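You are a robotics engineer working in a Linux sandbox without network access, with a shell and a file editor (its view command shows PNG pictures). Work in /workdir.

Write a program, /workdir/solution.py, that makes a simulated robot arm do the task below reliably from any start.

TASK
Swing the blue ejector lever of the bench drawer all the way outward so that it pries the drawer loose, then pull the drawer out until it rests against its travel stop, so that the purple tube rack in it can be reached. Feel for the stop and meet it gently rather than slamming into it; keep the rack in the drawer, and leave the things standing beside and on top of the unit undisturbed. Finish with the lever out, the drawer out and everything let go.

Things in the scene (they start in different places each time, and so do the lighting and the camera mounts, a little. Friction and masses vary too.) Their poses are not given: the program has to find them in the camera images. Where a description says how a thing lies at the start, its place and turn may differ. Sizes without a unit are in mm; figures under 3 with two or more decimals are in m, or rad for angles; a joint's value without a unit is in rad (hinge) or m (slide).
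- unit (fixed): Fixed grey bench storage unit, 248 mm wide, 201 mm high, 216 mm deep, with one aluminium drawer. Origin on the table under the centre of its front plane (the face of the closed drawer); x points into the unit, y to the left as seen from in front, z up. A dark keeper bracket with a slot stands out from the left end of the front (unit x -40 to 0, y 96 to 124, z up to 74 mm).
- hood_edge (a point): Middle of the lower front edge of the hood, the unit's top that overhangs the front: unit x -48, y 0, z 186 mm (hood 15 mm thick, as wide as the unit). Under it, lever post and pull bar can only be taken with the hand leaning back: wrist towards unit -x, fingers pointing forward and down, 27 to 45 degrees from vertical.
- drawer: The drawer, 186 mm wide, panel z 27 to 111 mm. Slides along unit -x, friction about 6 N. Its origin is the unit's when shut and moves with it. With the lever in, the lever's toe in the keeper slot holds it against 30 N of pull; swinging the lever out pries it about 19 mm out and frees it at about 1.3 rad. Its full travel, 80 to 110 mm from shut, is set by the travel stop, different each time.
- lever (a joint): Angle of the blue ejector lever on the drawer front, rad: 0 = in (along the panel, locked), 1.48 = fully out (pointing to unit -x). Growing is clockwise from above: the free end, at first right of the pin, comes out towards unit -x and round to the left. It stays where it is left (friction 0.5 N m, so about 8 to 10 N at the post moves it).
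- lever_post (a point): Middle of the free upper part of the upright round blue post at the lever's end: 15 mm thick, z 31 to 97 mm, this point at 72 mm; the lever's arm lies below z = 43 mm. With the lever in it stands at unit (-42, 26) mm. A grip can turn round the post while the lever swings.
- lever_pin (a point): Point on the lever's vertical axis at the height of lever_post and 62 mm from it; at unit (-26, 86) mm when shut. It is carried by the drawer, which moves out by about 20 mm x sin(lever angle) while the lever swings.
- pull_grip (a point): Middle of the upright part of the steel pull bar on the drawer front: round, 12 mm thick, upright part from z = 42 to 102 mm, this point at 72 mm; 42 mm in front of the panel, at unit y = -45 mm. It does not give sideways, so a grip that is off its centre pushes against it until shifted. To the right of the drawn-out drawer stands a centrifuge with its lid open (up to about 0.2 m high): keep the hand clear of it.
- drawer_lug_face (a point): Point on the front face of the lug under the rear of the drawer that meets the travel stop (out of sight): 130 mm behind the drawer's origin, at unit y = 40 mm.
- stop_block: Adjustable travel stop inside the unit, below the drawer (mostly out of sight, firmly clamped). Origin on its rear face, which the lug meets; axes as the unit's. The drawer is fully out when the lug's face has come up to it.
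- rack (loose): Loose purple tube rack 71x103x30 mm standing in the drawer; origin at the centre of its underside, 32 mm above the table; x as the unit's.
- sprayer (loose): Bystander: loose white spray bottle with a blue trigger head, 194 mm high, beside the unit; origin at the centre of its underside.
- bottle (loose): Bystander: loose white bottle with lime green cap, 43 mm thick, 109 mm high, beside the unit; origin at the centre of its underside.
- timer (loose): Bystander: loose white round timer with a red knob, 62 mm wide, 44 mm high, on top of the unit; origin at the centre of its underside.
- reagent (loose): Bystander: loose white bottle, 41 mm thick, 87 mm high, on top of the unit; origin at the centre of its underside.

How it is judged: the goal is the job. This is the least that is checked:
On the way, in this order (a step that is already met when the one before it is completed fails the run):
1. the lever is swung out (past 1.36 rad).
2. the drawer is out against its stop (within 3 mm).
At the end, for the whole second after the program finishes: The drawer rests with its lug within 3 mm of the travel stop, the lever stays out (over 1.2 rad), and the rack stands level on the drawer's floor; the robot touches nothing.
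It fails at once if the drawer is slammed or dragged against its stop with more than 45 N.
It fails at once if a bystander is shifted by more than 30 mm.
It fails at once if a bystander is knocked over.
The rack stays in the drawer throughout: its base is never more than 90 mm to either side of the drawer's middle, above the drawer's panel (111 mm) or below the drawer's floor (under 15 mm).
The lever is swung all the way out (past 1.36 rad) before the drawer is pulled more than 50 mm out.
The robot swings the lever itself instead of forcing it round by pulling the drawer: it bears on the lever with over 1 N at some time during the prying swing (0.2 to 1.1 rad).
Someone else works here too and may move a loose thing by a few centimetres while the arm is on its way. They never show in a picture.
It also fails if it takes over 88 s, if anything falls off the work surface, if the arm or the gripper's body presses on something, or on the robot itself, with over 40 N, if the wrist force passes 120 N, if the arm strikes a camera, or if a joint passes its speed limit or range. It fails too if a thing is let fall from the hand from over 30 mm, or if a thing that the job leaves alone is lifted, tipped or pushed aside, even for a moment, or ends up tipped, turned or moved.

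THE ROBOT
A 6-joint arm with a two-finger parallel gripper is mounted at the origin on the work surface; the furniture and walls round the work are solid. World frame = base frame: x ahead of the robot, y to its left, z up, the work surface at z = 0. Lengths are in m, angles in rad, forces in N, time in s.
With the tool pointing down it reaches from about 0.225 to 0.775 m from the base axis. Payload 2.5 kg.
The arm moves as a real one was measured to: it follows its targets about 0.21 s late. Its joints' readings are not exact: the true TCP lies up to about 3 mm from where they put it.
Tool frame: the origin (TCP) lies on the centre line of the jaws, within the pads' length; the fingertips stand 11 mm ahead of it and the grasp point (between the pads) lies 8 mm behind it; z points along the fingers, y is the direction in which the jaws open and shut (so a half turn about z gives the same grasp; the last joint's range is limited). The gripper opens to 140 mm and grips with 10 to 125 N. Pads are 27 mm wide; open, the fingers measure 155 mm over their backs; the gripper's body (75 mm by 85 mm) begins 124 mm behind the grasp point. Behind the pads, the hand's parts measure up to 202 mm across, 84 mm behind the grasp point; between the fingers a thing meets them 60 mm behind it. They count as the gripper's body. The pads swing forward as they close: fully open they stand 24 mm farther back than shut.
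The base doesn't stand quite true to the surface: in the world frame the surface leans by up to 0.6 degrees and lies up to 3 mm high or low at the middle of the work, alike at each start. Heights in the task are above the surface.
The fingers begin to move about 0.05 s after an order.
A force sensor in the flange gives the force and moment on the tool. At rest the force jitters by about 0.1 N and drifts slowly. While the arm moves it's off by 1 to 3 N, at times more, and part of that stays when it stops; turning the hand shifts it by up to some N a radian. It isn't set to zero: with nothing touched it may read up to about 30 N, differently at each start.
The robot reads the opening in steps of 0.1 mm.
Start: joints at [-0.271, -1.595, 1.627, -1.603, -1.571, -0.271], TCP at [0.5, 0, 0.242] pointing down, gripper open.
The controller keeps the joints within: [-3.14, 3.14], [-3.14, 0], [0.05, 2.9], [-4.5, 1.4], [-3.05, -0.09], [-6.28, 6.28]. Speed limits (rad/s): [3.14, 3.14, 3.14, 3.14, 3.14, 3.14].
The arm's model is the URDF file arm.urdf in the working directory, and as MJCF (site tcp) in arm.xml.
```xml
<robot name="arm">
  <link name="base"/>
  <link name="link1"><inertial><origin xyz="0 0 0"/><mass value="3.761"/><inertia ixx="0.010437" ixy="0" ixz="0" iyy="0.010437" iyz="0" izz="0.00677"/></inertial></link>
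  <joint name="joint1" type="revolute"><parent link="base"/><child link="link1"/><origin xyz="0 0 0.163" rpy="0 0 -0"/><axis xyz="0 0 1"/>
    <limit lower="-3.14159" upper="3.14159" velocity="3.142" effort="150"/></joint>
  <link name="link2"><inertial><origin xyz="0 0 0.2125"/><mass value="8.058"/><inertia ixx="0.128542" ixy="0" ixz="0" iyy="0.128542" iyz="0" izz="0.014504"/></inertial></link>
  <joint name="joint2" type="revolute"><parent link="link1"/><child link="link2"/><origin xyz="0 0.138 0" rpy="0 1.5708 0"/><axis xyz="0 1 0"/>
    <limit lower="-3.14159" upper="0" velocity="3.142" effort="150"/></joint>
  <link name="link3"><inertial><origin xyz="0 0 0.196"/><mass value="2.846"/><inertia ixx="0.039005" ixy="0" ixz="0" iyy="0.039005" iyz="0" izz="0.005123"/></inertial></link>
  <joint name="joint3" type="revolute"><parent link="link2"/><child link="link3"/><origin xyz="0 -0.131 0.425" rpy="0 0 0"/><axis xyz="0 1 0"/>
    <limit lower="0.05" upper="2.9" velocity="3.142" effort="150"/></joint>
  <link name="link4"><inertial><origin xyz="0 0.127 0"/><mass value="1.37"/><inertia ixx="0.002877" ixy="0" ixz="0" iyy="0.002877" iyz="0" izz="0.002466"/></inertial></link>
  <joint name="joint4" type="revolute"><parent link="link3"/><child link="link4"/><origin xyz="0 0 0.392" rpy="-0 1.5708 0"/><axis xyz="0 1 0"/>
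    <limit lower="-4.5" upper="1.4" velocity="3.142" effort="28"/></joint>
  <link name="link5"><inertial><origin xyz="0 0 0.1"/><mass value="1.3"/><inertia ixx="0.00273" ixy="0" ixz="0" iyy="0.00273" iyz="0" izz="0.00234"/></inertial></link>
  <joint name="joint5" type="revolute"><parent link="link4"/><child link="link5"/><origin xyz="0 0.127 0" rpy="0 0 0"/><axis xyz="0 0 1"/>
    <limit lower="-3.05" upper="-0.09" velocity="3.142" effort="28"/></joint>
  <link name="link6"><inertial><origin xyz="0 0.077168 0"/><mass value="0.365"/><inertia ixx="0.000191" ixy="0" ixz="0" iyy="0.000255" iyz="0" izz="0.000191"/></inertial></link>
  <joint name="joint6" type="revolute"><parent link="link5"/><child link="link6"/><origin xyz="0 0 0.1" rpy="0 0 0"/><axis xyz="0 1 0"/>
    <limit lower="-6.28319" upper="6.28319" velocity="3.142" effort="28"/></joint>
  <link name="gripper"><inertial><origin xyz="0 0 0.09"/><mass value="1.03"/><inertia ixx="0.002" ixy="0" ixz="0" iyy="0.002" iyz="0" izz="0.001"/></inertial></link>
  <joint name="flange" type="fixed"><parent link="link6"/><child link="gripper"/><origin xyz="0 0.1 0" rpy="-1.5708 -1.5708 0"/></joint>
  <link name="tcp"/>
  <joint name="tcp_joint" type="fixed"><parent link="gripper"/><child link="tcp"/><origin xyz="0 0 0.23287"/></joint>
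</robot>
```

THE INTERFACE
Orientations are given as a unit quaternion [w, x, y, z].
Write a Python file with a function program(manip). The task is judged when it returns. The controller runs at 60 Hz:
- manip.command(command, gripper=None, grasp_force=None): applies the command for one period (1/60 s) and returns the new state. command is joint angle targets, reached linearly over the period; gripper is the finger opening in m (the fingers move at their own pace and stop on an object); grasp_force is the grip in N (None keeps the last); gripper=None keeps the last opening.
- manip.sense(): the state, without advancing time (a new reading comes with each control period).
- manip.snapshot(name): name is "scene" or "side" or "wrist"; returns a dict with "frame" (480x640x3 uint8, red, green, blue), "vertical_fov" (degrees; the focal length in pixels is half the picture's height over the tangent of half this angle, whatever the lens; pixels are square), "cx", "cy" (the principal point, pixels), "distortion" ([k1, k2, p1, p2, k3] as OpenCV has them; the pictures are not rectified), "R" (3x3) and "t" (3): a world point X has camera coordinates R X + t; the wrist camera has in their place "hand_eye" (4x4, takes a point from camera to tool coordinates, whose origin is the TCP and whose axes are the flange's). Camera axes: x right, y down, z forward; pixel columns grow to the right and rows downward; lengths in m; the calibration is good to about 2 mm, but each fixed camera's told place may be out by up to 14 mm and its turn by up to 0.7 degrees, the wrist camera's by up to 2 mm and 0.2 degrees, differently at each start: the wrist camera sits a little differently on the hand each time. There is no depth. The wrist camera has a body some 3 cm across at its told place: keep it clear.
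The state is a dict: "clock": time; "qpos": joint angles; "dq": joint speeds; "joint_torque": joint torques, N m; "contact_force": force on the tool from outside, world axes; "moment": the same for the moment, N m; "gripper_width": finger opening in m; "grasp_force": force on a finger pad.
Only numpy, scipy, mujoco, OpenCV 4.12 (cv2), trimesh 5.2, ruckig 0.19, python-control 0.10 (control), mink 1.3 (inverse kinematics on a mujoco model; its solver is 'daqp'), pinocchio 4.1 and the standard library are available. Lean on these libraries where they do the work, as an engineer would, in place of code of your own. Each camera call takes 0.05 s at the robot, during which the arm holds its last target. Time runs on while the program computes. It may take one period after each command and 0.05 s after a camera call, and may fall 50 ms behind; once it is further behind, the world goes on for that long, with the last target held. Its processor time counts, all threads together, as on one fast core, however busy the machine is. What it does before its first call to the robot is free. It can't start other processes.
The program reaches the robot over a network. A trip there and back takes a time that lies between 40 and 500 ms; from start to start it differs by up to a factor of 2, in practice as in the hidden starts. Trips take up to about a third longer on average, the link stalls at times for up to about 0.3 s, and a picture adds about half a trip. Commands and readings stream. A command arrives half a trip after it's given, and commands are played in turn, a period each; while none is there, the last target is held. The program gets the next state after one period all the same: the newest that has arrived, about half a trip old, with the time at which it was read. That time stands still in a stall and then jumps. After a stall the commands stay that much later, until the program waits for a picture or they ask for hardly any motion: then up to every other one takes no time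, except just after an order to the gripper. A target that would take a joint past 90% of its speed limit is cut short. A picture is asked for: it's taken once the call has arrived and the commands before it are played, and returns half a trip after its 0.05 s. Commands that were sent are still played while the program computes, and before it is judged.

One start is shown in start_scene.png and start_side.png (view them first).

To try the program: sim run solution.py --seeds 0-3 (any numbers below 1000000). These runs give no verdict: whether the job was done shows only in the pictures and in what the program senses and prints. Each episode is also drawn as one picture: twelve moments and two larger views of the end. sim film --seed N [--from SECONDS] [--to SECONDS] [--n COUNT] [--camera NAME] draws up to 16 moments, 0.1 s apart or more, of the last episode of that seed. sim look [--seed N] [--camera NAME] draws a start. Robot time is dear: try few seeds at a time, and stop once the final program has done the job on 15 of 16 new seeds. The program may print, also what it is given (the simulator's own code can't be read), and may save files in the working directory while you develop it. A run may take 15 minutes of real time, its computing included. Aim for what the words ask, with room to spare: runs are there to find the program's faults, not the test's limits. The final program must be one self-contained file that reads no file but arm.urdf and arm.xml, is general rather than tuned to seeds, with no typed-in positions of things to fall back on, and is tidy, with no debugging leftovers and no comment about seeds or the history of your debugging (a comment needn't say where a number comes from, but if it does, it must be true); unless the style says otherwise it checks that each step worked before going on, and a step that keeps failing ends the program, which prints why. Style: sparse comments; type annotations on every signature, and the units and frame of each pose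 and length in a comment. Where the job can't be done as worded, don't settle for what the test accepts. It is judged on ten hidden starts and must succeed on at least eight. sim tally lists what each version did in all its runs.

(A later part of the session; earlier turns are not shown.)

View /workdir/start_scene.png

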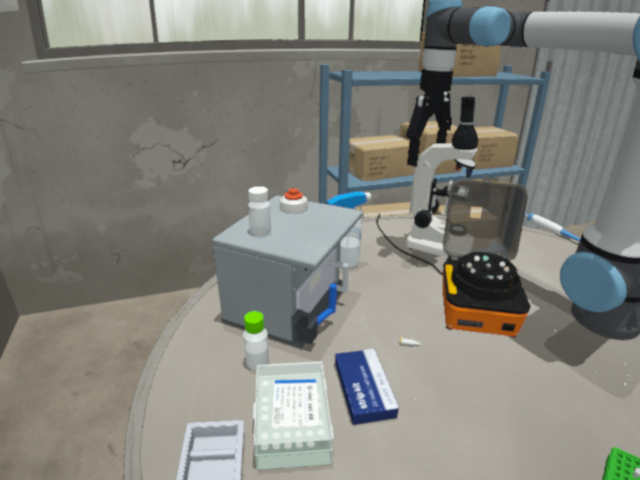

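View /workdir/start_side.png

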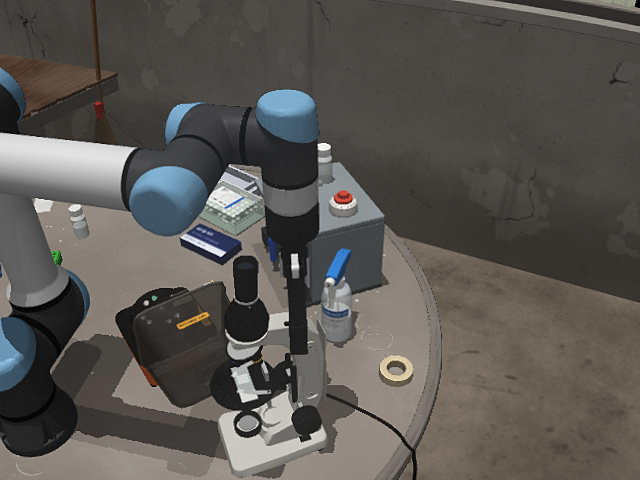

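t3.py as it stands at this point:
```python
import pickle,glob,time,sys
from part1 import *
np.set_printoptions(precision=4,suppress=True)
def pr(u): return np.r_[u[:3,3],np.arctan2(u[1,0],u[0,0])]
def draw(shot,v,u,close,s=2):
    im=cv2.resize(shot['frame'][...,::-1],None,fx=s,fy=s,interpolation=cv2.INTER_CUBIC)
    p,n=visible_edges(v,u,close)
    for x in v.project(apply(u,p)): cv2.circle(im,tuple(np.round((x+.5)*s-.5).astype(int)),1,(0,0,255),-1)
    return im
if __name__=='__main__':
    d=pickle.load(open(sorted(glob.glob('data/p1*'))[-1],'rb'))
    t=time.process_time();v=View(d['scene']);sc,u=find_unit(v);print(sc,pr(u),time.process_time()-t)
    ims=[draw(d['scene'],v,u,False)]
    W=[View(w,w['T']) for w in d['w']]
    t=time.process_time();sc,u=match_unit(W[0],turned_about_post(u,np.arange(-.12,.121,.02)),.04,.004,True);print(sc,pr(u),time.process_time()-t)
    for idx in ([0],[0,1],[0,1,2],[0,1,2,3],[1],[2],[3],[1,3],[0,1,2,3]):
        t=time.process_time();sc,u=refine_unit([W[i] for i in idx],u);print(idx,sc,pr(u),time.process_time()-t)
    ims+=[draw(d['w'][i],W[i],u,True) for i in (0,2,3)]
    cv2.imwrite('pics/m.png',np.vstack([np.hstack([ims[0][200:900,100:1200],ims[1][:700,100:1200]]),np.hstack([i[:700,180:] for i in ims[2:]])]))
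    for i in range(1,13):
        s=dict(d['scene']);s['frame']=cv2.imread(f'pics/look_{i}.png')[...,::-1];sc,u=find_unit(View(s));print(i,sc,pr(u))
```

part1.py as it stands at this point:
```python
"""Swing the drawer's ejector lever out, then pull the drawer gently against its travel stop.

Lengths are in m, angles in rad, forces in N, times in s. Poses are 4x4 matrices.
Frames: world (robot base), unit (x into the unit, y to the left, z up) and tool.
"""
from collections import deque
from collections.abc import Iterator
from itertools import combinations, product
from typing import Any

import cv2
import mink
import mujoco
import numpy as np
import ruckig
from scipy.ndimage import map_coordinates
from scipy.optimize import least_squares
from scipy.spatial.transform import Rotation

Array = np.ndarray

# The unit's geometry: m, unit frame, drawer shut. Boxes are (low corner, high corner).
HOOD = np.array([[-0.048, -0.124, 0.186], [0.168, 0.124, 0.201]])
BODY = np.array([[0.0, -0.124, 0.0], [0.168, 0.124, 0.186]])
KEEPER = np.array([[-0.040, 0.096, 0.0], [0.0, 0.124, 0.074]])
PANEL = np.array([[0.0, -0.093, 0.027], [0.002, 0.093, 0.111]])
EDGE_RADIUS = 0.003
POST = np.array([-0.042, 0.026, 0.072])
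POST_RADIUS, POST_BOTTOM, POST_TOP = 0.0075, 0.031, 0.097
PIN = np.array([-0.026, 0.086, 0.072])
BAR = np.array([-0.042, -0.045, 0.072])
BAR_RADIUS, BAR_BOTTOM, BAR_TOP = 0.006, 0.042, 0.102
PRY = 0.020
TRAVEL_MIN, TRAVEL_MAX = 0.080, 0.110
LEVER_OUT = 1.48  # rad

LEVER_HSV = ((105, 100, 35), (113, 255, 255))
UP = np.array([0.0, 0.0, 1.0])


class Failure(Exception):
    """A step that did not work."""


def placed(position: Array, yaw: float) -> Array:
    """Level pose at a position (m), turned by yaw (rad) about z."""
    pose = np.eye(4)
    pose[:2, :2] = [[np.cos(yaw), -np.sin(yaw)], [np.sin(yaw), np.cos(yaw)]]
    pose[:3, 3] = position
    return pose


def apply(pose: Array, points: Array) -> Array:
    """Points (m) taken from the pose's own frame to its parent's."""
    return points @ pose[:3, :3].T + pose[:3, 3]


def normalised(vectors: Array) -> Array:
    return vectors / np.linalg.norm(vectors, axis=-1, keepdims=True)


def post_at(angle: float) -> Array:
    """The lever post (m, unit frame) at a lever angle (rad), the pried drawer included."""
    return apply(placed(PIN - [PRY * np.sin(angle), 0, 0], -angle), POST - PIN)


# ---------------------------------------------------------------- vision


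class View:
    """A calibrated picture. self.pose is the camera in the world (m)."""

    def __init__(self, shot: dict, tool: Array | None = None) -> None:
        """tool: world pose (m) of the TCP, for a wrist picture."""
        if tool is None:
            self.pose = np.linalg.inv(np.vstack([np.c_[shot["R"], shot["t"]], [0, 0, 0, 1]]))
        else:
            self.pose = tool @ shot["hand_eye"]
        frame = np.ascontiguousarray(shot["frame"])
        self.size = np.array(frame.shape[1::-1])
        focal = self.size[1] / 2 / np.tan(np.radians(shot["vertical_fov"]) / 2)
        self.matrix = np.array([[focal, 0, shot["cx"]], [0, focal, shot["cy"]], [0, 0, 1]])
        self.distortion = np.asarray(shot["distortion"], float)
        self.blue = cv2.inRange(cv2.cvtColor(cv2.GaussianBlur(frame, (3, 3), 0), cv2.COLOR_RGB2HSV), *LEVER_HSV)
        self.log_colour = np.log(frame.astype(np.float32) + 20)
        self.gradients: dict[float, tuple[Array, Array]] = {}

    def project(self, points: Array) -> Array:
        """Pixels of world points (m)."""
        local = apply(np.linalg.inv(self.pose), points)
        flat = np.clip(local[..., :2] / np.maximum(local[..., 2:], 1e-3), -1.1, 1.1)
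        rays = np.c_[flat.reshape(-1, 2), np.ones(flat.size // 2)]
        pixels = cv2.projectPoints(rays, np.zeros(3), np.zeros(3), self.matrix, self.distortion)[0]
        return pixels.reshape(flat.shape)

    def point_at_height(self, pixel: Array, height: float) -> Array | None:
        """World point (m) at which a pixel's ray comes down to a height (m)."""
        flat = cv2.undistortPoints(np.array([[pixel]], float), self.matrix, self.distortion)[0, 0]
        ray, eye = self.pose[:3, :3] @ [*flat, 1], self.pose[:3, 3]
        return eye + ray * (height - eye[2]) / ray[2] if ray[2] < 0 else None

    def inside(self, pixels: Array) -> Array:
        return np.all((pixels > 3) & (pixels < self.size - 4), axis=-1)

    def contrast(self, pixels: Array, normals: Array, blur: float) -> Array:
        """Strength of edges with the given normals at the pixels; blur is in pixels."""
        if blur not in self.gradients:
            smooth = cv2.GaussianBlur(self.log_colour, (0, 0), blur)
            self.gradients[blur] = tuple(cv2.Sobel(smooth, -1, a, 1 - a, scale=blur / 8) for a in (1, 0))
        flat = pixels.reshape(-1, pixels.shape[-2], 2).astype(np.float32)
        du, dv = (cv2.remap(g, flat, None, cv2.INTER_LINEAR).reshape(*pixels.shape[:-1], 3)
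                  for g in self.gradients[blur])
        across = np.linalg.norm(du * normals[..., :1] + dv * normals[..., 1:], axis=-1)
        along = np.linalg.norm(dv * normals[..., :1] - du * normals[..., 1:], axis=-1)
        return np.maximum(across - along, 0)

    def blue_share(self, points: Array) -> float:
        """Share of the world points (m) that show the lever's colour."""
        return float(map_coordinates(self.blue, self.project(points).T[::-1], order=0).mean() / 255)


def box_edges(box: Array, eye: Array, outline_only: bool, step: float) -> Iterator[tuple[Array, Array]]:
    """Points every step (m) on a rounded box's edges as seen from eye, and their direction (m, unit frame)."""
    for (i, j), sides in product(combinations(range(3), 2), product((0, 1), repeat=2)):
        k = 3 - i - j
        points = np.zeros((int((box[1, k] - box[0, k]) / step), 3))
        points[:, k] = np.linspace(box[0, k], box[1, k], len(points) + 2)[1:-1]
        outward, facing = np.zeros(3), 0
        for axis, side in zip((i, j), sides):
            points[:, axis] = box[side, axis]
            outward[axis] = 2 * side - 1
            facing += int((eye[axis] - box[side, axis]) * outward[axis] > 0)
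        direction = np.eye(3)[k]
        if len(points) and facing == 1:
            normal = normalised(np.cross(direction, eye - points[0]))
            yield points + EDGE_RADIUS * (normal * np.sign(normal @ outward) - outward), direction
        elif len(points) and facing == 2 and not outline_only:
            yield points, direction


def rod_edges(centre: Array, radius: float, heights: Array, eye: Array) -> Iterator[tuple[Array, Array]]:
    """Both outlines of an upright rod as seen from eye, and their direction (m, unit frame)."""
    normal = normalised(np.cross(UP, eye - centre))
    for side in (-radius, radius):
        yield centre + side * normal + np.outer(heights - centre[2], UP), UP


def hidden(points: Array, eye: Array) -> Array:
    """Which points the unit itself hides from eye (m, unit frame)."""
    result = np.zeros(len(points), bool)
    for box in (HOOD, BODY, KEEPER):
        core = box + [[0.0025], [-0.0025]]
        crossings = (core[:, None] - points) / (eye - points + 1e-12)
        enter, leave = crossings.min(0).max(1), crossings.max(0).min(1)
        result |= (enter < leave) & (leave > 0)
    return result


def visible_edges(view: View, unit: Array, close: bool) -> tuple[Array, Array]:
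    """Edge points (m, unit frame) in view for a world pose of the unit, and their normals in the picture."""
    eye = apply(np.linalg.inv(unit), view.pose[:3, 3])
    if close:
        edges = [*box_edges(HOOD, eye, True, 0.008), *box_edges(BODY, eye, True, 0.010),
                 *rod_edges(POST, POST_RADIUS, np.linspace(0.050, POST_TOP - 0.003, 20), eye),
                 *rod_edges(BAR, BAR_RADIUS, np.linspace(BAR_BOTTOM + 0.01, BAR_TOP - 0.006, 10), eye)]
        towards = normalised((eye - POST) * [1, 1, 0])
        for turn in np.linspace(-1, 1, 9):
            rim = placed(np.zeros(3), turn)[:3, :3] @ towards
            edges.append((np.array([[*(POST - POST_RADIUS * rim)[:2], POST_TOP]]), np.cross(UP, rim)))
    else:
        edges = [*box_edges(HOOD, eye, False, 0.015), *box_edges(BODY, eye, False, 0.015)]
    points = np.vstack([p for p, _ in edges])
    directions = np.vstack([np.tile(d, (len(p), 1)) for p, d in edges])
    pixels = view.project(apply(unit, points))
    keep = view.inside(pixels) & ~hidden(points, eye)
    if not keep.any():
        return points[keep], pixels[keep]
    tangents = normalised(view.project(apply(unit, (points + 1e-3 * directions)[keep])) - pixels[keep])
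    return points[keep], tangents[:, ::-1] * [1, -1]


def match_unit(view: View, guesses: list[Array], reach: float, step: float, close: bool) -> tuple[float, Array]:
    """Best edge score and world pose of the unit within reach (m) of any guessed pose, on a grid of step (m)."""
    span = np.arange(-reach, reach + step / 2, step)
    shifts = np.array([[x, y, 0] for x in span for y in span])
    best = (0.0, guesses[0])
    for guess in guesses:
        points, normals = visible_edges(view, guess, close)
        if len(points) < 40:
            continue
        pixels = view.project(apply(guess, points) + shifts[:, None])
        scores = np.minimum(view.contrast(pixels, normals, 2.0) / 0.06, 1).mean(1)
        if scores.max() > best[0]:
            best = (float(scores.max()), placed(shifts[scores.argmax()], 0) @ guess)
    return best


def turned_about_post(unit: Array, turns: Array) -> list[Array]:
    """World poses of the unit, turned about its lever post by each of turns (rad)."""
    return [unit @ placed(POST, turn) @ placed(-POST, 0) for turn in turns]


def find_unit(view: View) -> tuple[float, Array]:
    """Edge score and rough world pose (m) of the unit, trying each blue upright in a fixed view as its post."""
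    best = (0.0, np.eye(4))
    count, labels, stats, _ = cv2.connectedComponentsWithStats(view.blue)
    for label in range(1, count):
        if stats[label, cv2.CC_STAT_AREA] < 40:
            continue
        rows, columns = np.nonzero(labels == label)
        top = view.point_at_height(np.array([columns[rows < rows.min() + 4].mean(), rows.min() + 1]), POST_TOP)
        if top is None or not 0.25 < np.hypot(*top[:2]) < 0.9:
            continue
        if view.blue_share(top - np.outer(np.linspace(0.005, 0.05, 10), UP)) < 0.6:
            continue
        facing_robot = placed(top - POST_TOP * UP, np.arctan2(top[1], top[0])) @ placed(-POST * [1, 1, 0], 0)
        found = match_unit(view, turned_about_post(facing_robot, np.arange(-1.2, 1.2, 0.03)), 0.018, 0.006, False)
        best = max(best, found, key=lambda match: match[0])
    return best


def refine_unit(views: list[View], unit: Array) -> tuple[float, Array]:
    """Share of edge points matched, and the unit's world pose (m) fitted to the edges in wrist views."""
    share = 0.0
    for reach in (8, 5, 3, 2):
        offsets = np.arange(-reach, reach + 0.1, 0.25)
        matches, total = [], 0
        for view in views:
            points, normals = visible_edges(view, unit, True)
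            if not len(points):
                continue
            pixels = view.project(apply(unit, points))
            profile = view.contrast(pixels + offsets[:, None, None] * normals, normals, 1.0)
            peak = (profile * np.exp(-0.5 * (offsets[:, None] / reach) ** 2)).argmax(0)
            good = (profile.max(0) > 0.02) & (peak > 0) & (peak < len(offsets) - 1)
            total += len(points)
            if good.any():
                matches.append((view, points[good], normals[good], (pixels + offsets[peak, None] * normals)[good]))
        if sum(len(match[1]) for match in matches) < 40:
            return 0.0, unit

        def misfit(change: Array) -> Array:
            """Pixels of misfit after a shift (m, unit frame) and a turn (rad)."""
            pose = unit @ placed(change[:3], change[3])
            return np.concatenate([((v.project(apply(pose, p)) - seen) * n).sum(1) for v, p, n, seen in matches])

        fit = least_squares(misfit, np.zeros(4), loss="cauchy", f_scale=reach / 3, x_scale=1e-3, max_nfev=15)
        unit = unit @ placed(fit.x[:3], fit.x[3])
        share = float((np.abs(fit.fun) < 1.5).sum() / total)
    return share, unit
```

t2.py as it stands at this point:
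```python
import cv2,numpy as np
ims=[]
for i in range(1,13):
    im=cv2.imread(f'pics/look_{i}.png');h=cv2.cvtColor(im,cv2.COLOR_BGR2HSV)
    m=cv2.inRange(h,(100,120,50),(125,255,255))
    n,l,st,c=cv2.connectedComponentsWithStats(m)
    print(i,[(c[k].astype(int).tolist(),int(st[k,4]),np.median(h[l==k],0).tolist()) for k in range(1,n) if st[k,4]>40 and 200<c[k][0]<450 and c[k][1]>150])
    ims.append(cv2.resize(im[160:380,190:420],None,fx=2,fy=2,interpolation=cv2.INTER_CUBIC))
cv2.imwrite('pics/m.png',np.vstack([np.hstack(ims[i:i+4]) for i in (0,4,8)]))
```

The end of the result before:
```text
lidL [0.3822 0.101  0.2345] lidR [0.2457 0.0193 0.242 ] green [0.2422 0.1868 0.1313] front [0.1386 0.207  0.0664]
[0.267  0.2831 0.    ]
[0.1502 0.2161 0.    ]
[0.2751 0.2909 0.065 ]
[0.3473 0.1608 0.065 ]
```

```bash
cd /workdir; python - <<'E'
s=open('part1.py').read()
s=s.replace("PANEL = np.array([[0.0, -0.093, 0.027], [0.002, 0.093, 0.111]])\n","")
s+='''

def read_lever(view: View, unit: Array) -> tuple[float, float]:
    """Lever angle (rad) and drawer travel (m) in a wrist view, given the unit's world pose."""
    turns = np.linspace(0, 2 * np.pi, 12, endpoint=False)
    ring = (POST_RADIUS - 0.0005) * np.c_[np.cos(turns), np.sin(turns), 0 * turns]
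    post = np.vstack([ring + [*(POST - PIN)[:2], z] for z in np.linspace(POST_BOTTOM, POST_TOP, 4)])
    arm = np.outer(np.linspace(0.4, 0.8, 8), (POST - PIN) * [1, 1, 0]) + 0.040 * UP
    lever = np.vstack([post, arm])
    angle, travel = 0.75, 0.055
    for angle_reach, travel_reach, blur in ((0.85, 0.065, 3.0), (0.08, 0.006, 1.0)):
        angles = angle + np.linspace(-angle_reach, angle_reach, 35)
        travels = travel + np.linspace(-travel_reach, travel_reach, 35)
        turned = np.array([apply(placed(PIN * [1, 1, 0], -a), lever) for a in angles])
        pixels = view.project(apply(unit, turned[:, None] - np.outer(travels, [1, 0, 0])[:, None]))
        mask = cv2.GaussianBlur(view.blue.astype(np.float32) / 255, (0, 0), blur)
        scores = map_coordinates(mask, [pixels[..., 1], pixels[..., 0]], order=1).mean(-1)
        i, j = np.unravel_index(scores.argmax(), scores.shape)
        angle, travel = float(angles[i]), float(travels[j])
    if scores.max() < 0.6:
        raise Failure("the lever cannot be made out in the wrist picture")
    return angle, travel
'''
open('part1.py','w').write(s)
E
cat > part2.py <<'E'


# ---------------------------------------------------------------- arm

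PERIOD = 1 / 60
REACTION = 0.9  # s: long enough for a command to show in the readings
GRASP_DEPTH = 0.008  # m, from the TCP back to the grasp point


def timing(speed: float, acceleration: float) -> Iterator[float]:
    """Smooth progress from 0 to 1, one value a period, within limits given per s and per s^2."""
    request, path = ruckig.InputParameter(1), ruckig.Trajectory(1)
    request.current_position, request.target_position = [0.0], [1.0]
    request.max_velocity, request.max_acceleration, request.max_jerk = [speed], [acceleration], [6 * acceleration]
    ruckig.Ruckig(1).calculate(request, path)
    for tick in range(1, int(path.duration / PERIOD) + 2):
        yield path.at_time(min(tick * PERIOD, path.duration))[0][0]


class Arm:
    """Cartesian control of the arm. self.target is the TCP's last commanded world pose (m)."""

    def __init__(self, manip: Any) -> None:
        model = mujoco.MjModel.from_xml_path("arm.xml")
        self.solver, self.readings = mink.Configuration(model), mink.Configuration(model)
        self.task = mink.FrameTask("tcp", "site", position_cost=1.0, orientation_cost=0.3)
        self.manip = manip
        self.state = manip.sense()
        self.solver.update(self.state["qpos"])
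        self.target = self.pose()
        self.forces = deque([self.state["contact_force"]], maxlen=5)
        self.bias = self.state["contact_force"]

    def pose(self) -> Array:
        """The TCP's world pose (m) as the joints last read."""
        self.readings.update(self.state["qpos"])
        return self.readings.get_transform_frame_to_world("tcp", "site").as_matrix()

    def force(self) -> Array:
        """Smoothed outside force on the tool since the last tare (N, world axes)."""
        return np.mean(self.forces, axis=0) - self.bias

    def tare(self) -> None:
        self.bias = np.mean(self.forces, axis=0)

    def tick(self, width: float | None = None, grip: float | None = None) -> None:
        """Send the present joint targets, and a finger opening (m) and grip (N) if given."""
        self.state = self.manip.command(self.solver.q, gripper=width, grasp_force=grip)
        self.forces.append(self.state["contact_force"])

    def step(self, target: Array) -> None:
        """Command a nearby world pose (m) of the TCP for one period."""
        self.task.set_target(mink.SE3.from_matrix(target))
        for _ in range(2):
            self.solver.integrate_inplace(mink.solve_ik(self.solver, [self.task], 1.0, "daqp", 1e-9), 1.0)
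        if np.linalg.norm(self.task.compute_error(self.solver)) > 0.002:
            raise Failure("a pose is out of the arm's reach")
        self.target = target
        self.tick()

    def hold(self, duration: float) -> None:
        for _ in range(round(duration / PERIOD)):
            self.tick()

    def move(self, goal: Array, speed: float = 0.25, force_limit: float = 30.0) -> None:
        """Go straight to a world pose (m) at speed (m/s); back off if the force passes force_limit (N)."""
        start, before = self.target, self.force()
        shift = goal[:3, 3] - start[:3, 3]
        turn = Rotation.from_matrix(goal[:3, :3] @ start[:3, :3].T).as_rotvec()
        length = max(np.linalg.norm(shift), 0.3 * np.linalg.norm(turn), 1e-4)
        for progress in timing(speed / length, 0.5 / length):
            pose = np.eye(4)
            pose[:3, :3] = Rotation.from_rotvec(progress * turn).as_matrix() @ start[:3, :3]
            pose[:3, 3] = start[:3, 3] + progress * shift
            self.step(pose)
            if np.linalg.norm(self.force() - before) > force_limit:
                self.move(self.pose(), speed, np.inf)
                raise Failure("the hand ran into something")

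    def settle(self) -> None:
        """Wait until the free arm has come to rest on its target."""
        for _ in range(round(2.5 / PERIOD)):
            self.tick()
            if np.abs(self.state["qpos"] - self.solver.q).max() < 3e-4 and np.abs(self.state["dq"]).max() < 0.008:
                break
        self.hold(0.1)

    def look(self) -> View:
        self.settle()
        return View(self.manip.snapshot("wrist"), self.pose())

    def set_fingers(self, width: float, grip: float) -> float:
        """Move the fingers to width (m) with grip (N); returns the opening (m) at which they come to rest."""
        self.tick(width, grip)
        self.hold(0.3)
        start = last = self.state
        for _ in range(round(3.0 / PERIOD)):
            self.tick()
            if abs(self.state["gripper_width"] - width) < 0.001:
                break
            if abs(self.state["gripper_width"] - last["gripper_width"]) > 0.0002:
                last = self.state
            elif self.state["clock"] - last["clock"] > (REACTION if last is start else 0.2):
                break
        return self.state["gripper_width"]


# ---------------------------------------------------------------- task

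LEAN = np.radians(35)
OPENING = 0.045
STANDOFF = 0.065
TRANSIT_HEIGHT = 0.44


def hand_pose(unit: Array, point: Array, back: float = 0.0, turn: float = 0.0, lean: float = LEAN) -> Array:
    """World pose of the TCP that has the grasp point `back` (m) short of point (m, unit frame).

    The hand leans back from the unit by lean and is turned about the vertical by turn (rad).
    """
    pose = np.eye(4)
    pose[:3, :3] = Rotation.from_euler("ZYX", [turn, -lean, np.pi]).as_matrix()
    pose[:3, 3] = point + (GRASP_DEPTH - back) * pose[:3, 2]
    return unit @ pose


def locate(arm: Arm) -> Array:
    """World pose (m) of the unit. Leaves the hand in front of the lever post."""
    score, unit = find_unit(View(arm.manip.snapshot("scene")))
    print("scene", score, unit[:3,3], np.arctan2(unit[1,0],unit[0,0]))
    arm.move(placed((TRANSIT_HEIGHT - arm.target[2, 3]) * UP, 0) @ arm.target)
    arm.tick(OPENING)
    overview = hand_pose(unit, POST, 0.20)
    arm.move(placed((TRANSIT_HEIGHT - 0.08 - overview[2, 3]) * UP, 0) @ overview, 0.35)
    arm.move(overview)
    views = [arm.look()]
    score, unit = match_unit(views[0], turned_about_post(unit, np.arange(-0.15, 0.16, 0.025)), 0.04, 0.004, True)
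    share, unit = refine_unit(views, unit)
    print("far", score, share, unit[:3,3], np.arctan2(unit[1,0],unit[0,0]))
    arm.move(hand_pose(unit, POST, STANDOFF))
    views.append(arm.look())
    share, unit = refine_unit(views, unit)
    print("near", share, unit[:3,3], np.arctan2(unit[1,0],unit[0,0]), read_lever(views[-1], unit))
    return unit


def program(manip: Any) -> None:
    arm = Arm(manip)
    unit = locate(arm)
    manip.unit=unit
    R=unit[:3,:3]
    arm.move(hand_pose(unit, POST), 0.06); arm.settle(); arm.tare()
    manip.mark('grip',arm)
    print(arm.set_fingers(0,25), arm.force()@R)
    manip.mark('swing',arm)
    for p in timing(0.15,0.3):
        arm.step(hand_pose(unit, post_at(p*1.45)))
        if np.linalg.norm(arm.force())>45: break
    arm.hold(1)
    manip.mark('end',arm)
    for i in range(240):
        arm.step(placed(R@[0,0.002*PERIOD,0],0)@arm.target)
        if (arm.force()@R)[1]<-22: break
    arm.hold(1)
    manip.mark('rel',arm)
    arm.set_fingers(OPENING,25)
    arm.move(arm.target@placed(-STANDOFF*UP,0),0.1)
    a,t=read_lever(arm.look(),unit);print(a,t)
    bar=BAR-[t,0,0]
    arm.move(hand_pose(unit,bar,STANDOFF)); arm.move(hand_pose(unit,bar),0.06); arm.settle(); arm.tare()
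    manip.mark('grip',arm)
    print(arm.set_fingers(0,12), arm.force()@R)
    manip.mark('pull',arm)
    arm.move(hand_pose(unit,BAR-[0.074,0,0]),0.025)
    n=0
    for i in range(60*14):
        arm.step(placed(R@[-0.003*PERIOD,0,0],0)@arm.target)
        f=(arm.force()@R)[0]
        n+=f>12
        if f>25 or n>60: break
    arm.hold(1)
    manip.mark('rel',arm)
    arm.set_fingers(0.035,25)
    arm.move(placed(0.08*UP,0)@arm.target,0.1)
    arm.move(hand_pose(unit,np.array([-.18,.04,.072]),.12))
    a,t=read_lever(arm.look(),unit);print(a,t)
    manip.snapshot('scene');manip.snapshot('side')
E
cat > dev.py <<'E'

_program=program
def program(manip):
    import pickle,time
    class W:
        log=[];shots=[];marks=[];unit=None
        def sense(s): return manip.sense()
        def command(s,q,gripper=None,grasp_force=None):
            r=manip.command(q,gripper=gripper,grasp_force=grasp_force);s.log.append((np.array(q),r));return r
        def snapshot(s,n):
            r=manip.snapshot(n);s.shots.append((n,r,s.log[-1][1]['qpos'] if s.log else None));return r
        def mark(s,n,arm): s.marks.append((n,len(s.log),arm.bias))
    w=W()
    try: _program(w)
    finally: pickle.dump(dict(log=w.log,shots=w.shots,marks=w.marks,unit=w.unit),open('data/r_%d.pkl'%(time.time()*1000),'wb'))
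E
cat > plot.py <<'E'
import pickle,glob,sys
from t3 import *
m=mujoco.MjModel.from_xml_path('arm.xml');c=mink.Configuration(m)
def fk(q): c.update(q);return c.get_transform_frame_to_world('tcp','site').as_matrix()
def load(k): return pickle.load(open(sorted(glob.glob('data/r_*'))[k],'rb'))
if __name__=='__main__':
    d=load(int(sys.argv[1]));U=np.linalg.inv(d['unit']);mk=d['marks'];np.set_printoptions(precision=1)
    for (n,i,b),j in zip(mk,[x[1] for x in mk[1:]]+[mk[-1][1]+80]):
        print(n)
        for q,s in d['log'][i:min(j,i+90) if n=='rel' else j:int(sys.argv[2])]:
            P=lambda q:apply(U@fk(q),np.array([0,0,-.008]))*1e3
            print('%.2f'%s['clock'],P(q),P(s['qpos']),'F',U[:3,:3]@(s['contact_force']-b),'w %.1f g %.1f'%(s['gripper_width']*1e3,s['grasp_force']))
    im=[r['frame'][...,::-1] for n,r,q in d['shots'][1:]][-6:];im+=[im[0]*0]*(6-len(im))
    cv2.imwrite('pics/m.png',np.vstack([np.hstack(im[:3]),np.hstack(im[3:])]))
E
cat part1.py part2.py dev.py > try.py; sim run try.py --seeds 1-1; python plot.py -1 15
```

View /workdir/pics/m.png

```text
seed 1: ran (50.03 s, 0.97 s of it while the program computed)
  peaks (forces smoothed over 0.04 s; joint_speed as a share of its limit): {'wrist_N': 68.16, 'joint_speed': 0.31}
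  printed:
    scene 0.7377178673622462 [ 5.14702236e-01  4.27800225e-01 -2.77555756e-17] 0.28983942504252963
    far 0.6716282729860045 0.7873563218390804 [ 0.51457627  0.42495456 -0.00556286] 0.25202492332994625
    near 0.75 [ 0.51452037  0.42449306 -0.00439547] 0.24950330984193156 (0.03117647058823534, -0.0016470588235294155)
    0.013635 [-2.85813196 -0.90030893  2.45087788]
    0.8029411764705883 0.011882352941176469
    0.011205 [-1.74143802  0.65297609  1.09658468]
    0.8170588235294117 0.01858823529411765
seed 1 drawn, picture: /workdir/pics/film_3_1.png
1 run
grip
11.99 [-42.  26.  72.] [-42.   26.   72.1] F [ 0.4 -0.4  0.1] w 45.0 g 0.0
12.25 [-42.  26.  72.] [-42.  26.  72.] F [ 0.3  0.  -0.1] w 45.0 g 0.0
12.50 [-42.  26.  72.] [-42.   26.   72.1] F [-2.9 -0.9  2.4] w 13.6 g 28.9
swing
12.64 [-42.  26.  72.] [-42.   26.   72.1] F [-3.1 -1.   2.4] w 13.6 g 28.9
12.90 [-42.6  26.1  72. ] [-42.   26.   72.1] F [-2.8 -0.8  2.5] w 13.6 g 28.9
13.15 [-45.3  26.7  72. ] [-42.1  26.1  72.1] F [-1.5 -0.6  1.6] w 13.6 g 28.7
13.39 [-49.5  27.8  72. ] [-42.8  26.1  72.2] F [ 6.4  0.5 -2.4] w 13.6 g 28.0
13.63 [-53.7  29.   72. ] [-45.5  26.5  72.2] F [11.6  0.  -5.4] w 13.6 g 27.6
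13.90 [-57.8  30.5  72. ] [-49.7  27.5  72.2] F [11.6 -0.6 -5.1] w 13.6 g 27.2
14.14 [-61.8  32.   72. ] [-53.7  28.6  72.2] F [11.1 -2.2 -4.1] w 13.6 g 26.9
14.40 [-65.8  33.8  72. ] [-57.9  29.8  72.2] F [10.5 -4.  -3.6] w 13.6 g 26.5
14.64 [-69.6  35.7  72. ] [-61.7  31.2  72.2] F [10.1 -5.7 -2.8] w 13.6 g 26.3
14.90 [-73.3  37.8  72. ] [-65.7  32.7  72.2] F [ 8.9 -8.5 -2.1] w 13.6 g 26.1
15.15 [-76.8  40.   72. ] [-69.5  34.4  72.2] F [  6.7 -12.   -0.9] w 13.6 g 25.9
15.39 [-80.2  42.3  72. ] [-73.   36.2  72.2] F [  6.8 -12.4  -0.4] w 13.6 g 25.7
15.64 [-83.4  44.7  72. ] [-76.6  38.5  72.2] F [  5.9 -11.7  -0.9] w 13.6 g 25.2
15.90 [-86.5  47.3  72. ] [-80.   40.9  72.2] F [  5.2 -12.7  -0.3] w 13.6 g 25.0
16.14 [-89.4  50.   72. ] [-83.1  43.   72.2] F [  2.3 -16.4   1.9] w 13.6 g 25.1
16.40 [-92.1  52.8  72. ] [-86.2  45.3  72.1] F [ -0.9 -20.3   4.8] w 13.6 g 25.3
16.65 [-94.6  55.7  72. ] [-89.1  47.5  72.1] F [ -5.  -24.5   7.7] w 13.6 g 25.6
16.90 [-96.9  58.7  72. ] [-91.8  49.9  72. ] F [-10.2 -29.8  11. ] w 13.6 g 26.1
17.14 [-99.   61.8  72. ] [-94.3  52.2  72. ] F [-17.1 -34.7  15.3] w 13.6 g 26.8
17.40 [-100.    63.5   72. ] [-96.7  54.8  71.9] F [-25.1 -41.6  20.4] w 13.6 g 27.9
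17.64 [-100.    63.5   72. ] [-98.8  57.2  71.8] F [-34.1 -46.9  26.1] w 13.6 g 29.2
17.88 [-100.    63.5   72. ] [-99.6  58.1  71.8] F [-36.3 -48.3  28.4] w 13.6 g 29.6
18.14 [-100.    63.5   72. ] [-99.7  58.3  71.9] F [-37.  -48.6  28. ] w 13.6 g 29.6
end
18.29 [-100.    63.5   72. ] [-99.7  58.3  71.9] F [-37.  -48.6  28.2] w 13.6 g 29.6
18.53 [-100.    63.5   72. ] [-99.7  58.3  71.8] F [-36.8 -48.4  28.5] w 13.6 g 29.6
18.80 [-100.    63.5   72. ] [-99.7  58.3  71.9] F [-37.2 -48.8  28.3] w 13.6 g 29.7
19.04 [-100.    63.5   72. ] [-99.7  58.3  71.8] F [-37.2 -48.9  28.3] w 13.6 g 29.7
19.30 [-100.    63.5   72. ] [-99.7  58.3  71.9] F [-37.4 -48.8  28.4] w 13.6 g 29.7
rel
19.32 [-100.    63.5   72. ] [-99.7  58.3  71.8] F [-37.  -48.8  28.4] w 13.6 g 29.7
19.57 [-100.    63.5   72. ] [-99.7  58.3  71.8] F [-37.2 -48.8  28.6] w 13.6 g 29.7
19.81 [-100.1   63.5   72.1] [-100.    63.5   72.1] F [ 0.1 -0.6 -0.1] w 45.0 g 0.0
20.07 [-107.7   63.5   83. ] [-100.    63.5   72. ] F [-0.2 -0.3 -0. ] w 45.0 g 0.0
20.31 [-122.    63.5  103.4] [-101.2   63.4   73.6] F [ 0.5 -0.1 -1.3] w 45.0 g 0.0
20.56 [-135.    63.5  122. ] [-110.6   63.5   87.1] F [ 0.4 -0.2 -0.4] w 45.0 g 0.0
grip
25.35 [-53.9 -45.   72. ] [-53.9 -45.   72. ] F [-0.3 -0.2 -0.1] w 45.0 g 0.0
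25.59 [-53.9 -45.   72. ] [-53.9 -45.   72. ] F [-0.3  0.3 -0. ] w 45.0 g 0.0
25.84 [-53.9 -45.   72. ] [-53.9 -44.9  72. ] F [-1.7  0.6  0.9] w 11.2 g 16.6
pull
26.01 [-53.9 -45.   72. ] [-53.9 -44.9  72. ] F [-1.7  0.8  0.9] w 11.2 g 16.6
26.26 [-58.3 -45.   72. ] [-53.9 -44.9  72. ] F [-1.6  0.7  1. ] w 11.2 g 16.6
26.51 [-64.5 -45.   72. ] [-54.5 -44.8  72.1] F [ 5.9  2.6 -4.1] w 11.2 g 15.8
26.76 [-70.8 -45.   72. ] [-58.6 -44.8  72.6] F [21.1  4.3 -8.3] w 11.2 g 13.6
27.01 [-77. -45.  72.] [-64.2 -44.9  73.4] F [19.9  4.  -3.7] w 11.2 g 11.6
27.25 [-83.3 -45.   72. ] [-70.  -44.8  73.7] F [20.7  3.7 -2.7] w 10.9 g 11.6
27.52 [-89.5 -45.   72. ] [-76.6 -44.9  73.8] F [19.8  2.9 -1.5] w 10.4 g 11.5
27.77 [-95.8 -45.   72. ] [-84.5 -45.   72.1] F [-0.3  0.3 -0.3] w 0.0 g 0.0
28.02 [-102.  -45.   72.] [-90.7 -45.   72. ] F [0.2 0.2 0. ] w 0.0 g 0.0
28.27 [-108.3  -45.    72. ] [-97. -45.  72.] F [-0.  -0.4 -0.4] w 0.0 g 0.0
28.51 [-114.5  -45.    72. ] [-103.  -45.   72.] F [ 0.7 -0.3  0.3] w 0.0 g 0.0
28.76 [-116.2  -45.    72. ] [-109.2  -45.    72. ] F [ 0.1  0.  -0.4] w 0.0 g 0.0
29.02 [-117.  -45.   72.] [-114.7  -45.    72. ] F [ 0.5  0.1 -0.5] w 0.0 g 0.0
29.26 [-117.7  -45.    72. ] [-116.3  -45.    72. ] F [ 0.2  0.3 -0.7] w 0.0 g 0.0
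29.52 [-118.5  -45.    72. ] [-117.1  -45.    72. ] F [ 0.3  0.3 -0.4] w 0.0 g 0.0
29.77 [-119.2  -45.    72. ] [-117.9  -45.    72. ] F [-0.1  0.3 -0.5] w 0.0 g 0.0
30.01 [-120.  -45.   72.] [-118.6  -45.    72. ] F [ 0.3  0.2 -0.2] w 0.0 g 0.0
30.27 [-120.7  -45.    72. ] [-119.4  -45.    72. ] F [ 0.2  0.2 -0.4] w 0.0 g 0.0
30.52 [-121.5  -45.    72. ] [-120.1  -45.    72. ] F [ 0.2  0.3 -0.6] w 0.0 g 0.0
30.77 [-122.2  -45.    72. ] [-120.9  -45.    72. ] F [-0.1  0.6 -0.8] w 0.0 g 0.0
31.02 [-123.  -45.   72.] [-121.6  -45.    72. ] F [ 0.1  0.2 -0.6] w 0.0 g 0.0
31.27 [-123.7  -45.    72. ] [-122.4  -45.    72. ] F [ 0.2  0.2 -0.3] w 0.0 g 0.0
31.52 [-124.5  -45.    72. ] [-123.2  -45.    72. ] F [-0.  -0.1 -0.1] w 0.0 g 0.0
31.77 [-125.2  -45.    72. ] [-123.9  -45.    72. ] F [-0.1 -0.2 -0.5] w 0.0 g 0.0
32.01 [-126.  -45.   72.] [-124.6  -45.    72. ] F [-0.4  0.2 -0.4] w 0.0 g 0.0
32.25 [-126.7  -45.    72. ] [-125.4  -45.    72. ] F [-0.6  0.1 -0.4] w 0.0 g 0.0
32.52 [-127.5  -45.    72. ] [-126.1  -45.    72. ] F [-0.4  0.3 -0.3] w 0.0 g 0.0
32.77 [-128.2  -45.    72. ] [-126.9  -45.    72. ] F [-0.7  0.4 -0. ] w 0.0 g 0.0
33.01 [-129.  -45.   72.] [-127.6  -45.    72. ] F [-0.6  0.4  0. ] w 0.0 g 0.0
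33.27 [-129.7  -45.    72. ] [-128.4  -45.    72. ] F [-0.1 -0.1 -0.2] w 0.0 g 0.0
33.51 [-130.5  -45.    72. ] [-129.1  -45.    72. ] F [-0.5  0.1 -0.2] w 0.0 g 0.0
33.77 [-131.2  -45.    72. ] [-129.9  -45.    72. ] F [-0.   0.1 -0.4] w 0.0 g 0.0
34.01 [-132.  -45.   72.] [-130.6  -45.    72. ] F [-0.3 -0.3 -0.6] w 0.0 g 0.0
34.27 [-132.7  -45.    72. ] [-131.4  -45.    72. ] F [-0.3  0.1 -0.4] w 0.0 g 0.0
34.52 [-133.5  -45.    72. ] [-132.1  -45.    72. ] F [-0.1 -0.1 -0. ] w 0.0 g 0.0
34.76 [-134.2  -45.    72. ] [-132.9  -45.    72. ] F [-0.5 -0.5 -0.3] w 0.0 g 0.0
35.01 [-135.  -45.   72.] [-133.6  -45.    72. ] F [-0.3 -0.5 -0. ] w 0.0 g 0.0
35.27 [-135.7  -45.    72. ] [-134.4  -45.    72. ] F [-0.2 -0.  -0.2] w 0.0 g 0.0
35.52 [-136.5  -45.    72. ] [-135.1  -45.    72. ] F [-0.3 -0.2 -0.1] w 0.0 g 0.0
35.77 [-137.2  -45.    72. ] [-135.9  -45.    72. ] F [-0.2  0.1 -0. ] w 0.0 g 0.0
36.01 [-138.  -45.   72.] [-136.6  -45.    72. ] F [-0.7  0.2 -0.3] w 0.0 g 0.0
36.27 [-138.7  -45.    72. ] [-137.4  -45.    72. ] F [-0.5  0.3 -0.1] w 0.0 g 0.0
36.50 [-139.5  -45.    72. ] [-138.1  -45.    72. ] F [-0.2  0.1 -0.3] w 0.0 g 0.0
36.76 [-140.2  -45.    72. ] [-138.9  -45.    72. ] F [-0.3 -0.2 -0.3] w 0.0 g 0.0
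37.01 [-141.  -45.   72.] [-139.6  -45.    72. ] F [-0.3 -0.3  0. ] w 0.0 g 0.0
37.26 [-141.7  -45.    72. ] [-140.4  -45.    72. ] F [-0.4  0.1 -0.3] w 0.0 g 0.0
37.51 [-142.5  -45.    72. ] [-141.1  -45.    72. ] F [ 0.1 -0.4 -0.3] w 0.0 g 0.0
37.77 [-143.2  -45.    72. ] [-141.9  -45.    72. ] F [-0.1 -0.4 -0.6] w 0.0 g 0.0
38.01 [-144.  -45.   72.] [-142.6  -45.    72. ] F [ 0.2  0.  -0.7] w 0.0 g 0.0
38.26 [-144.7  -45.    72. ] [-143.4  -45.    72. ] F [ 0.4  0.  -0.6] w 0.0 g 0.0
38.51 [-145.5  -45.    72. ] [-144.1  -45.    72. ] F [ 0.4 -0.4 -0.7] w 0.0 g 0.0
38.77 [-146.2  -45.    72. ] [-144.9  -45.    72. ] F [0.3 0.  0.1] w 0.0 g 0.0
39.02 [-147.  -45.   72.] [-145.6  -45.    72. ] F [ 0.1  0.2 -0.4] w 0.0 g 0.0
39.26 [-147.7  -45.    72. ] [-146.4  -45.    72. ] F [ 0.3  0.5 -0. ] w 0.0 g 0.0
39.52 [-148.5  -45.    72. ] [-147.1  -45.    72. ] F [-0.  -0.1 -0.2] w 0.0 g 0.0
39.77 [-149.2  -45.    72. ] [-147.9  -45.    72. ] F [ 0.2  0.4 -0.2] w 0.0 g 0.0
40.01 [-150.  -45.   72.] [-148.6  -45.    72. ] F [-0.4  0.2 -0.6] w 0.0 g 0.0
40.27 [-150.7  -45.    72. ] [-149.4  -45.    72. ] F [ 0.   0.2 -0.5] w 0.0 g 0.0
40.51 [-151.5  -45.    72. ] [-150.1  -45.    72. ] F [-0.1  0.4 -0.5] w 0.0 g 0.0
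40.76 [-152.2  -45.    72. ] [-150.9  -45.    72. ] F [ 0.1  0.3 -0.3] w 0.0 g 0.0
41.01 [-153.  -45.   72.] [-151.6  -45.    72. ] F [ 0.5  0.4 -0.3] w 0.0 g 0.0
41.26 [-153.7  -45.    72. ] [-152.4  -45.    72. ] F [ 0.2 -0.  -0.2] w 0.0 g 0.0
41.52 [-154.5  -45.    72. ] [-153.1  -45.    72. ] F [ 0.1 -0.   0.3] w 0.0 g 0.0
41.77 [-155.2  -45.    72. ] [-153.9  -45.    72. ] F [-0.2  0.   0. ] w 0.0 g 0.0
42.02 [-156.  -45.   72.] [-154.6  -45.    72. ] F [-0.3  0.4 -0.1] w 0.0 g 0.0
42.27 [-156.7  -45.    72. ] [-155.4  -45.    72. ] F [-0.2  0.2  0.1] w 0.0 g 0.0
42.51 [-157.5  -45.    72. ] [-156.1  -45.    72. ] F [ 0.2  0.2 -0.1] w 0.0 g 0.0
42.77 [-158.  -45.   72.] [-156.9  -45.    72. ] F [-0.3 -0.  -0.6] w 0.0 g 0.0
43.01 [-158.  -45.   72.] [-157.6  -45.    72. ] F [-0.5 -0.1 -0.5] w 0.0 g 0.0
43.26 [-158.  -45.   72.] [-157.9  -45.    72. ] F [-0.3  0.2 -0.5] w 0.0 g 0.0
43.51 [-158.  -45.   72.] [-158.  -45.   72.] F [-0.4  0.5 -0.3] w 0.0 g 0.0
rel
43.70 [-158.  -45.   72.] [-158.  -45.   72.] F [-0.3  0.1 -0.5] w 0.0 g 0.0
43.95 [-158.  -45.   72.] [-158.  -45.   72.] F [-0.1 -0.1 -0.6] w 0.0 g 0.0
44.20 [-158.   -45.    72.1] [-158.  -45.   72.] F [-0.1  0.1 -0.4] w 35.0 g 0.0
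44.44 [-158.   -45.    83.8] [-158.  -45.   72.] F [-0.2 -0.  -0.5] w 35.0 g 0.0
44.69 [-158.   -45.   108.7] [-158.1  -45.    73.5] F [-0.7  0.1 -1.9] w 35.0 g 0.0
44.94 [-158.   -45.   133.7] [-157.9  -45.    88.9] F [-0.1 -0.1 -1.4] w 35.0 g 0.0
```

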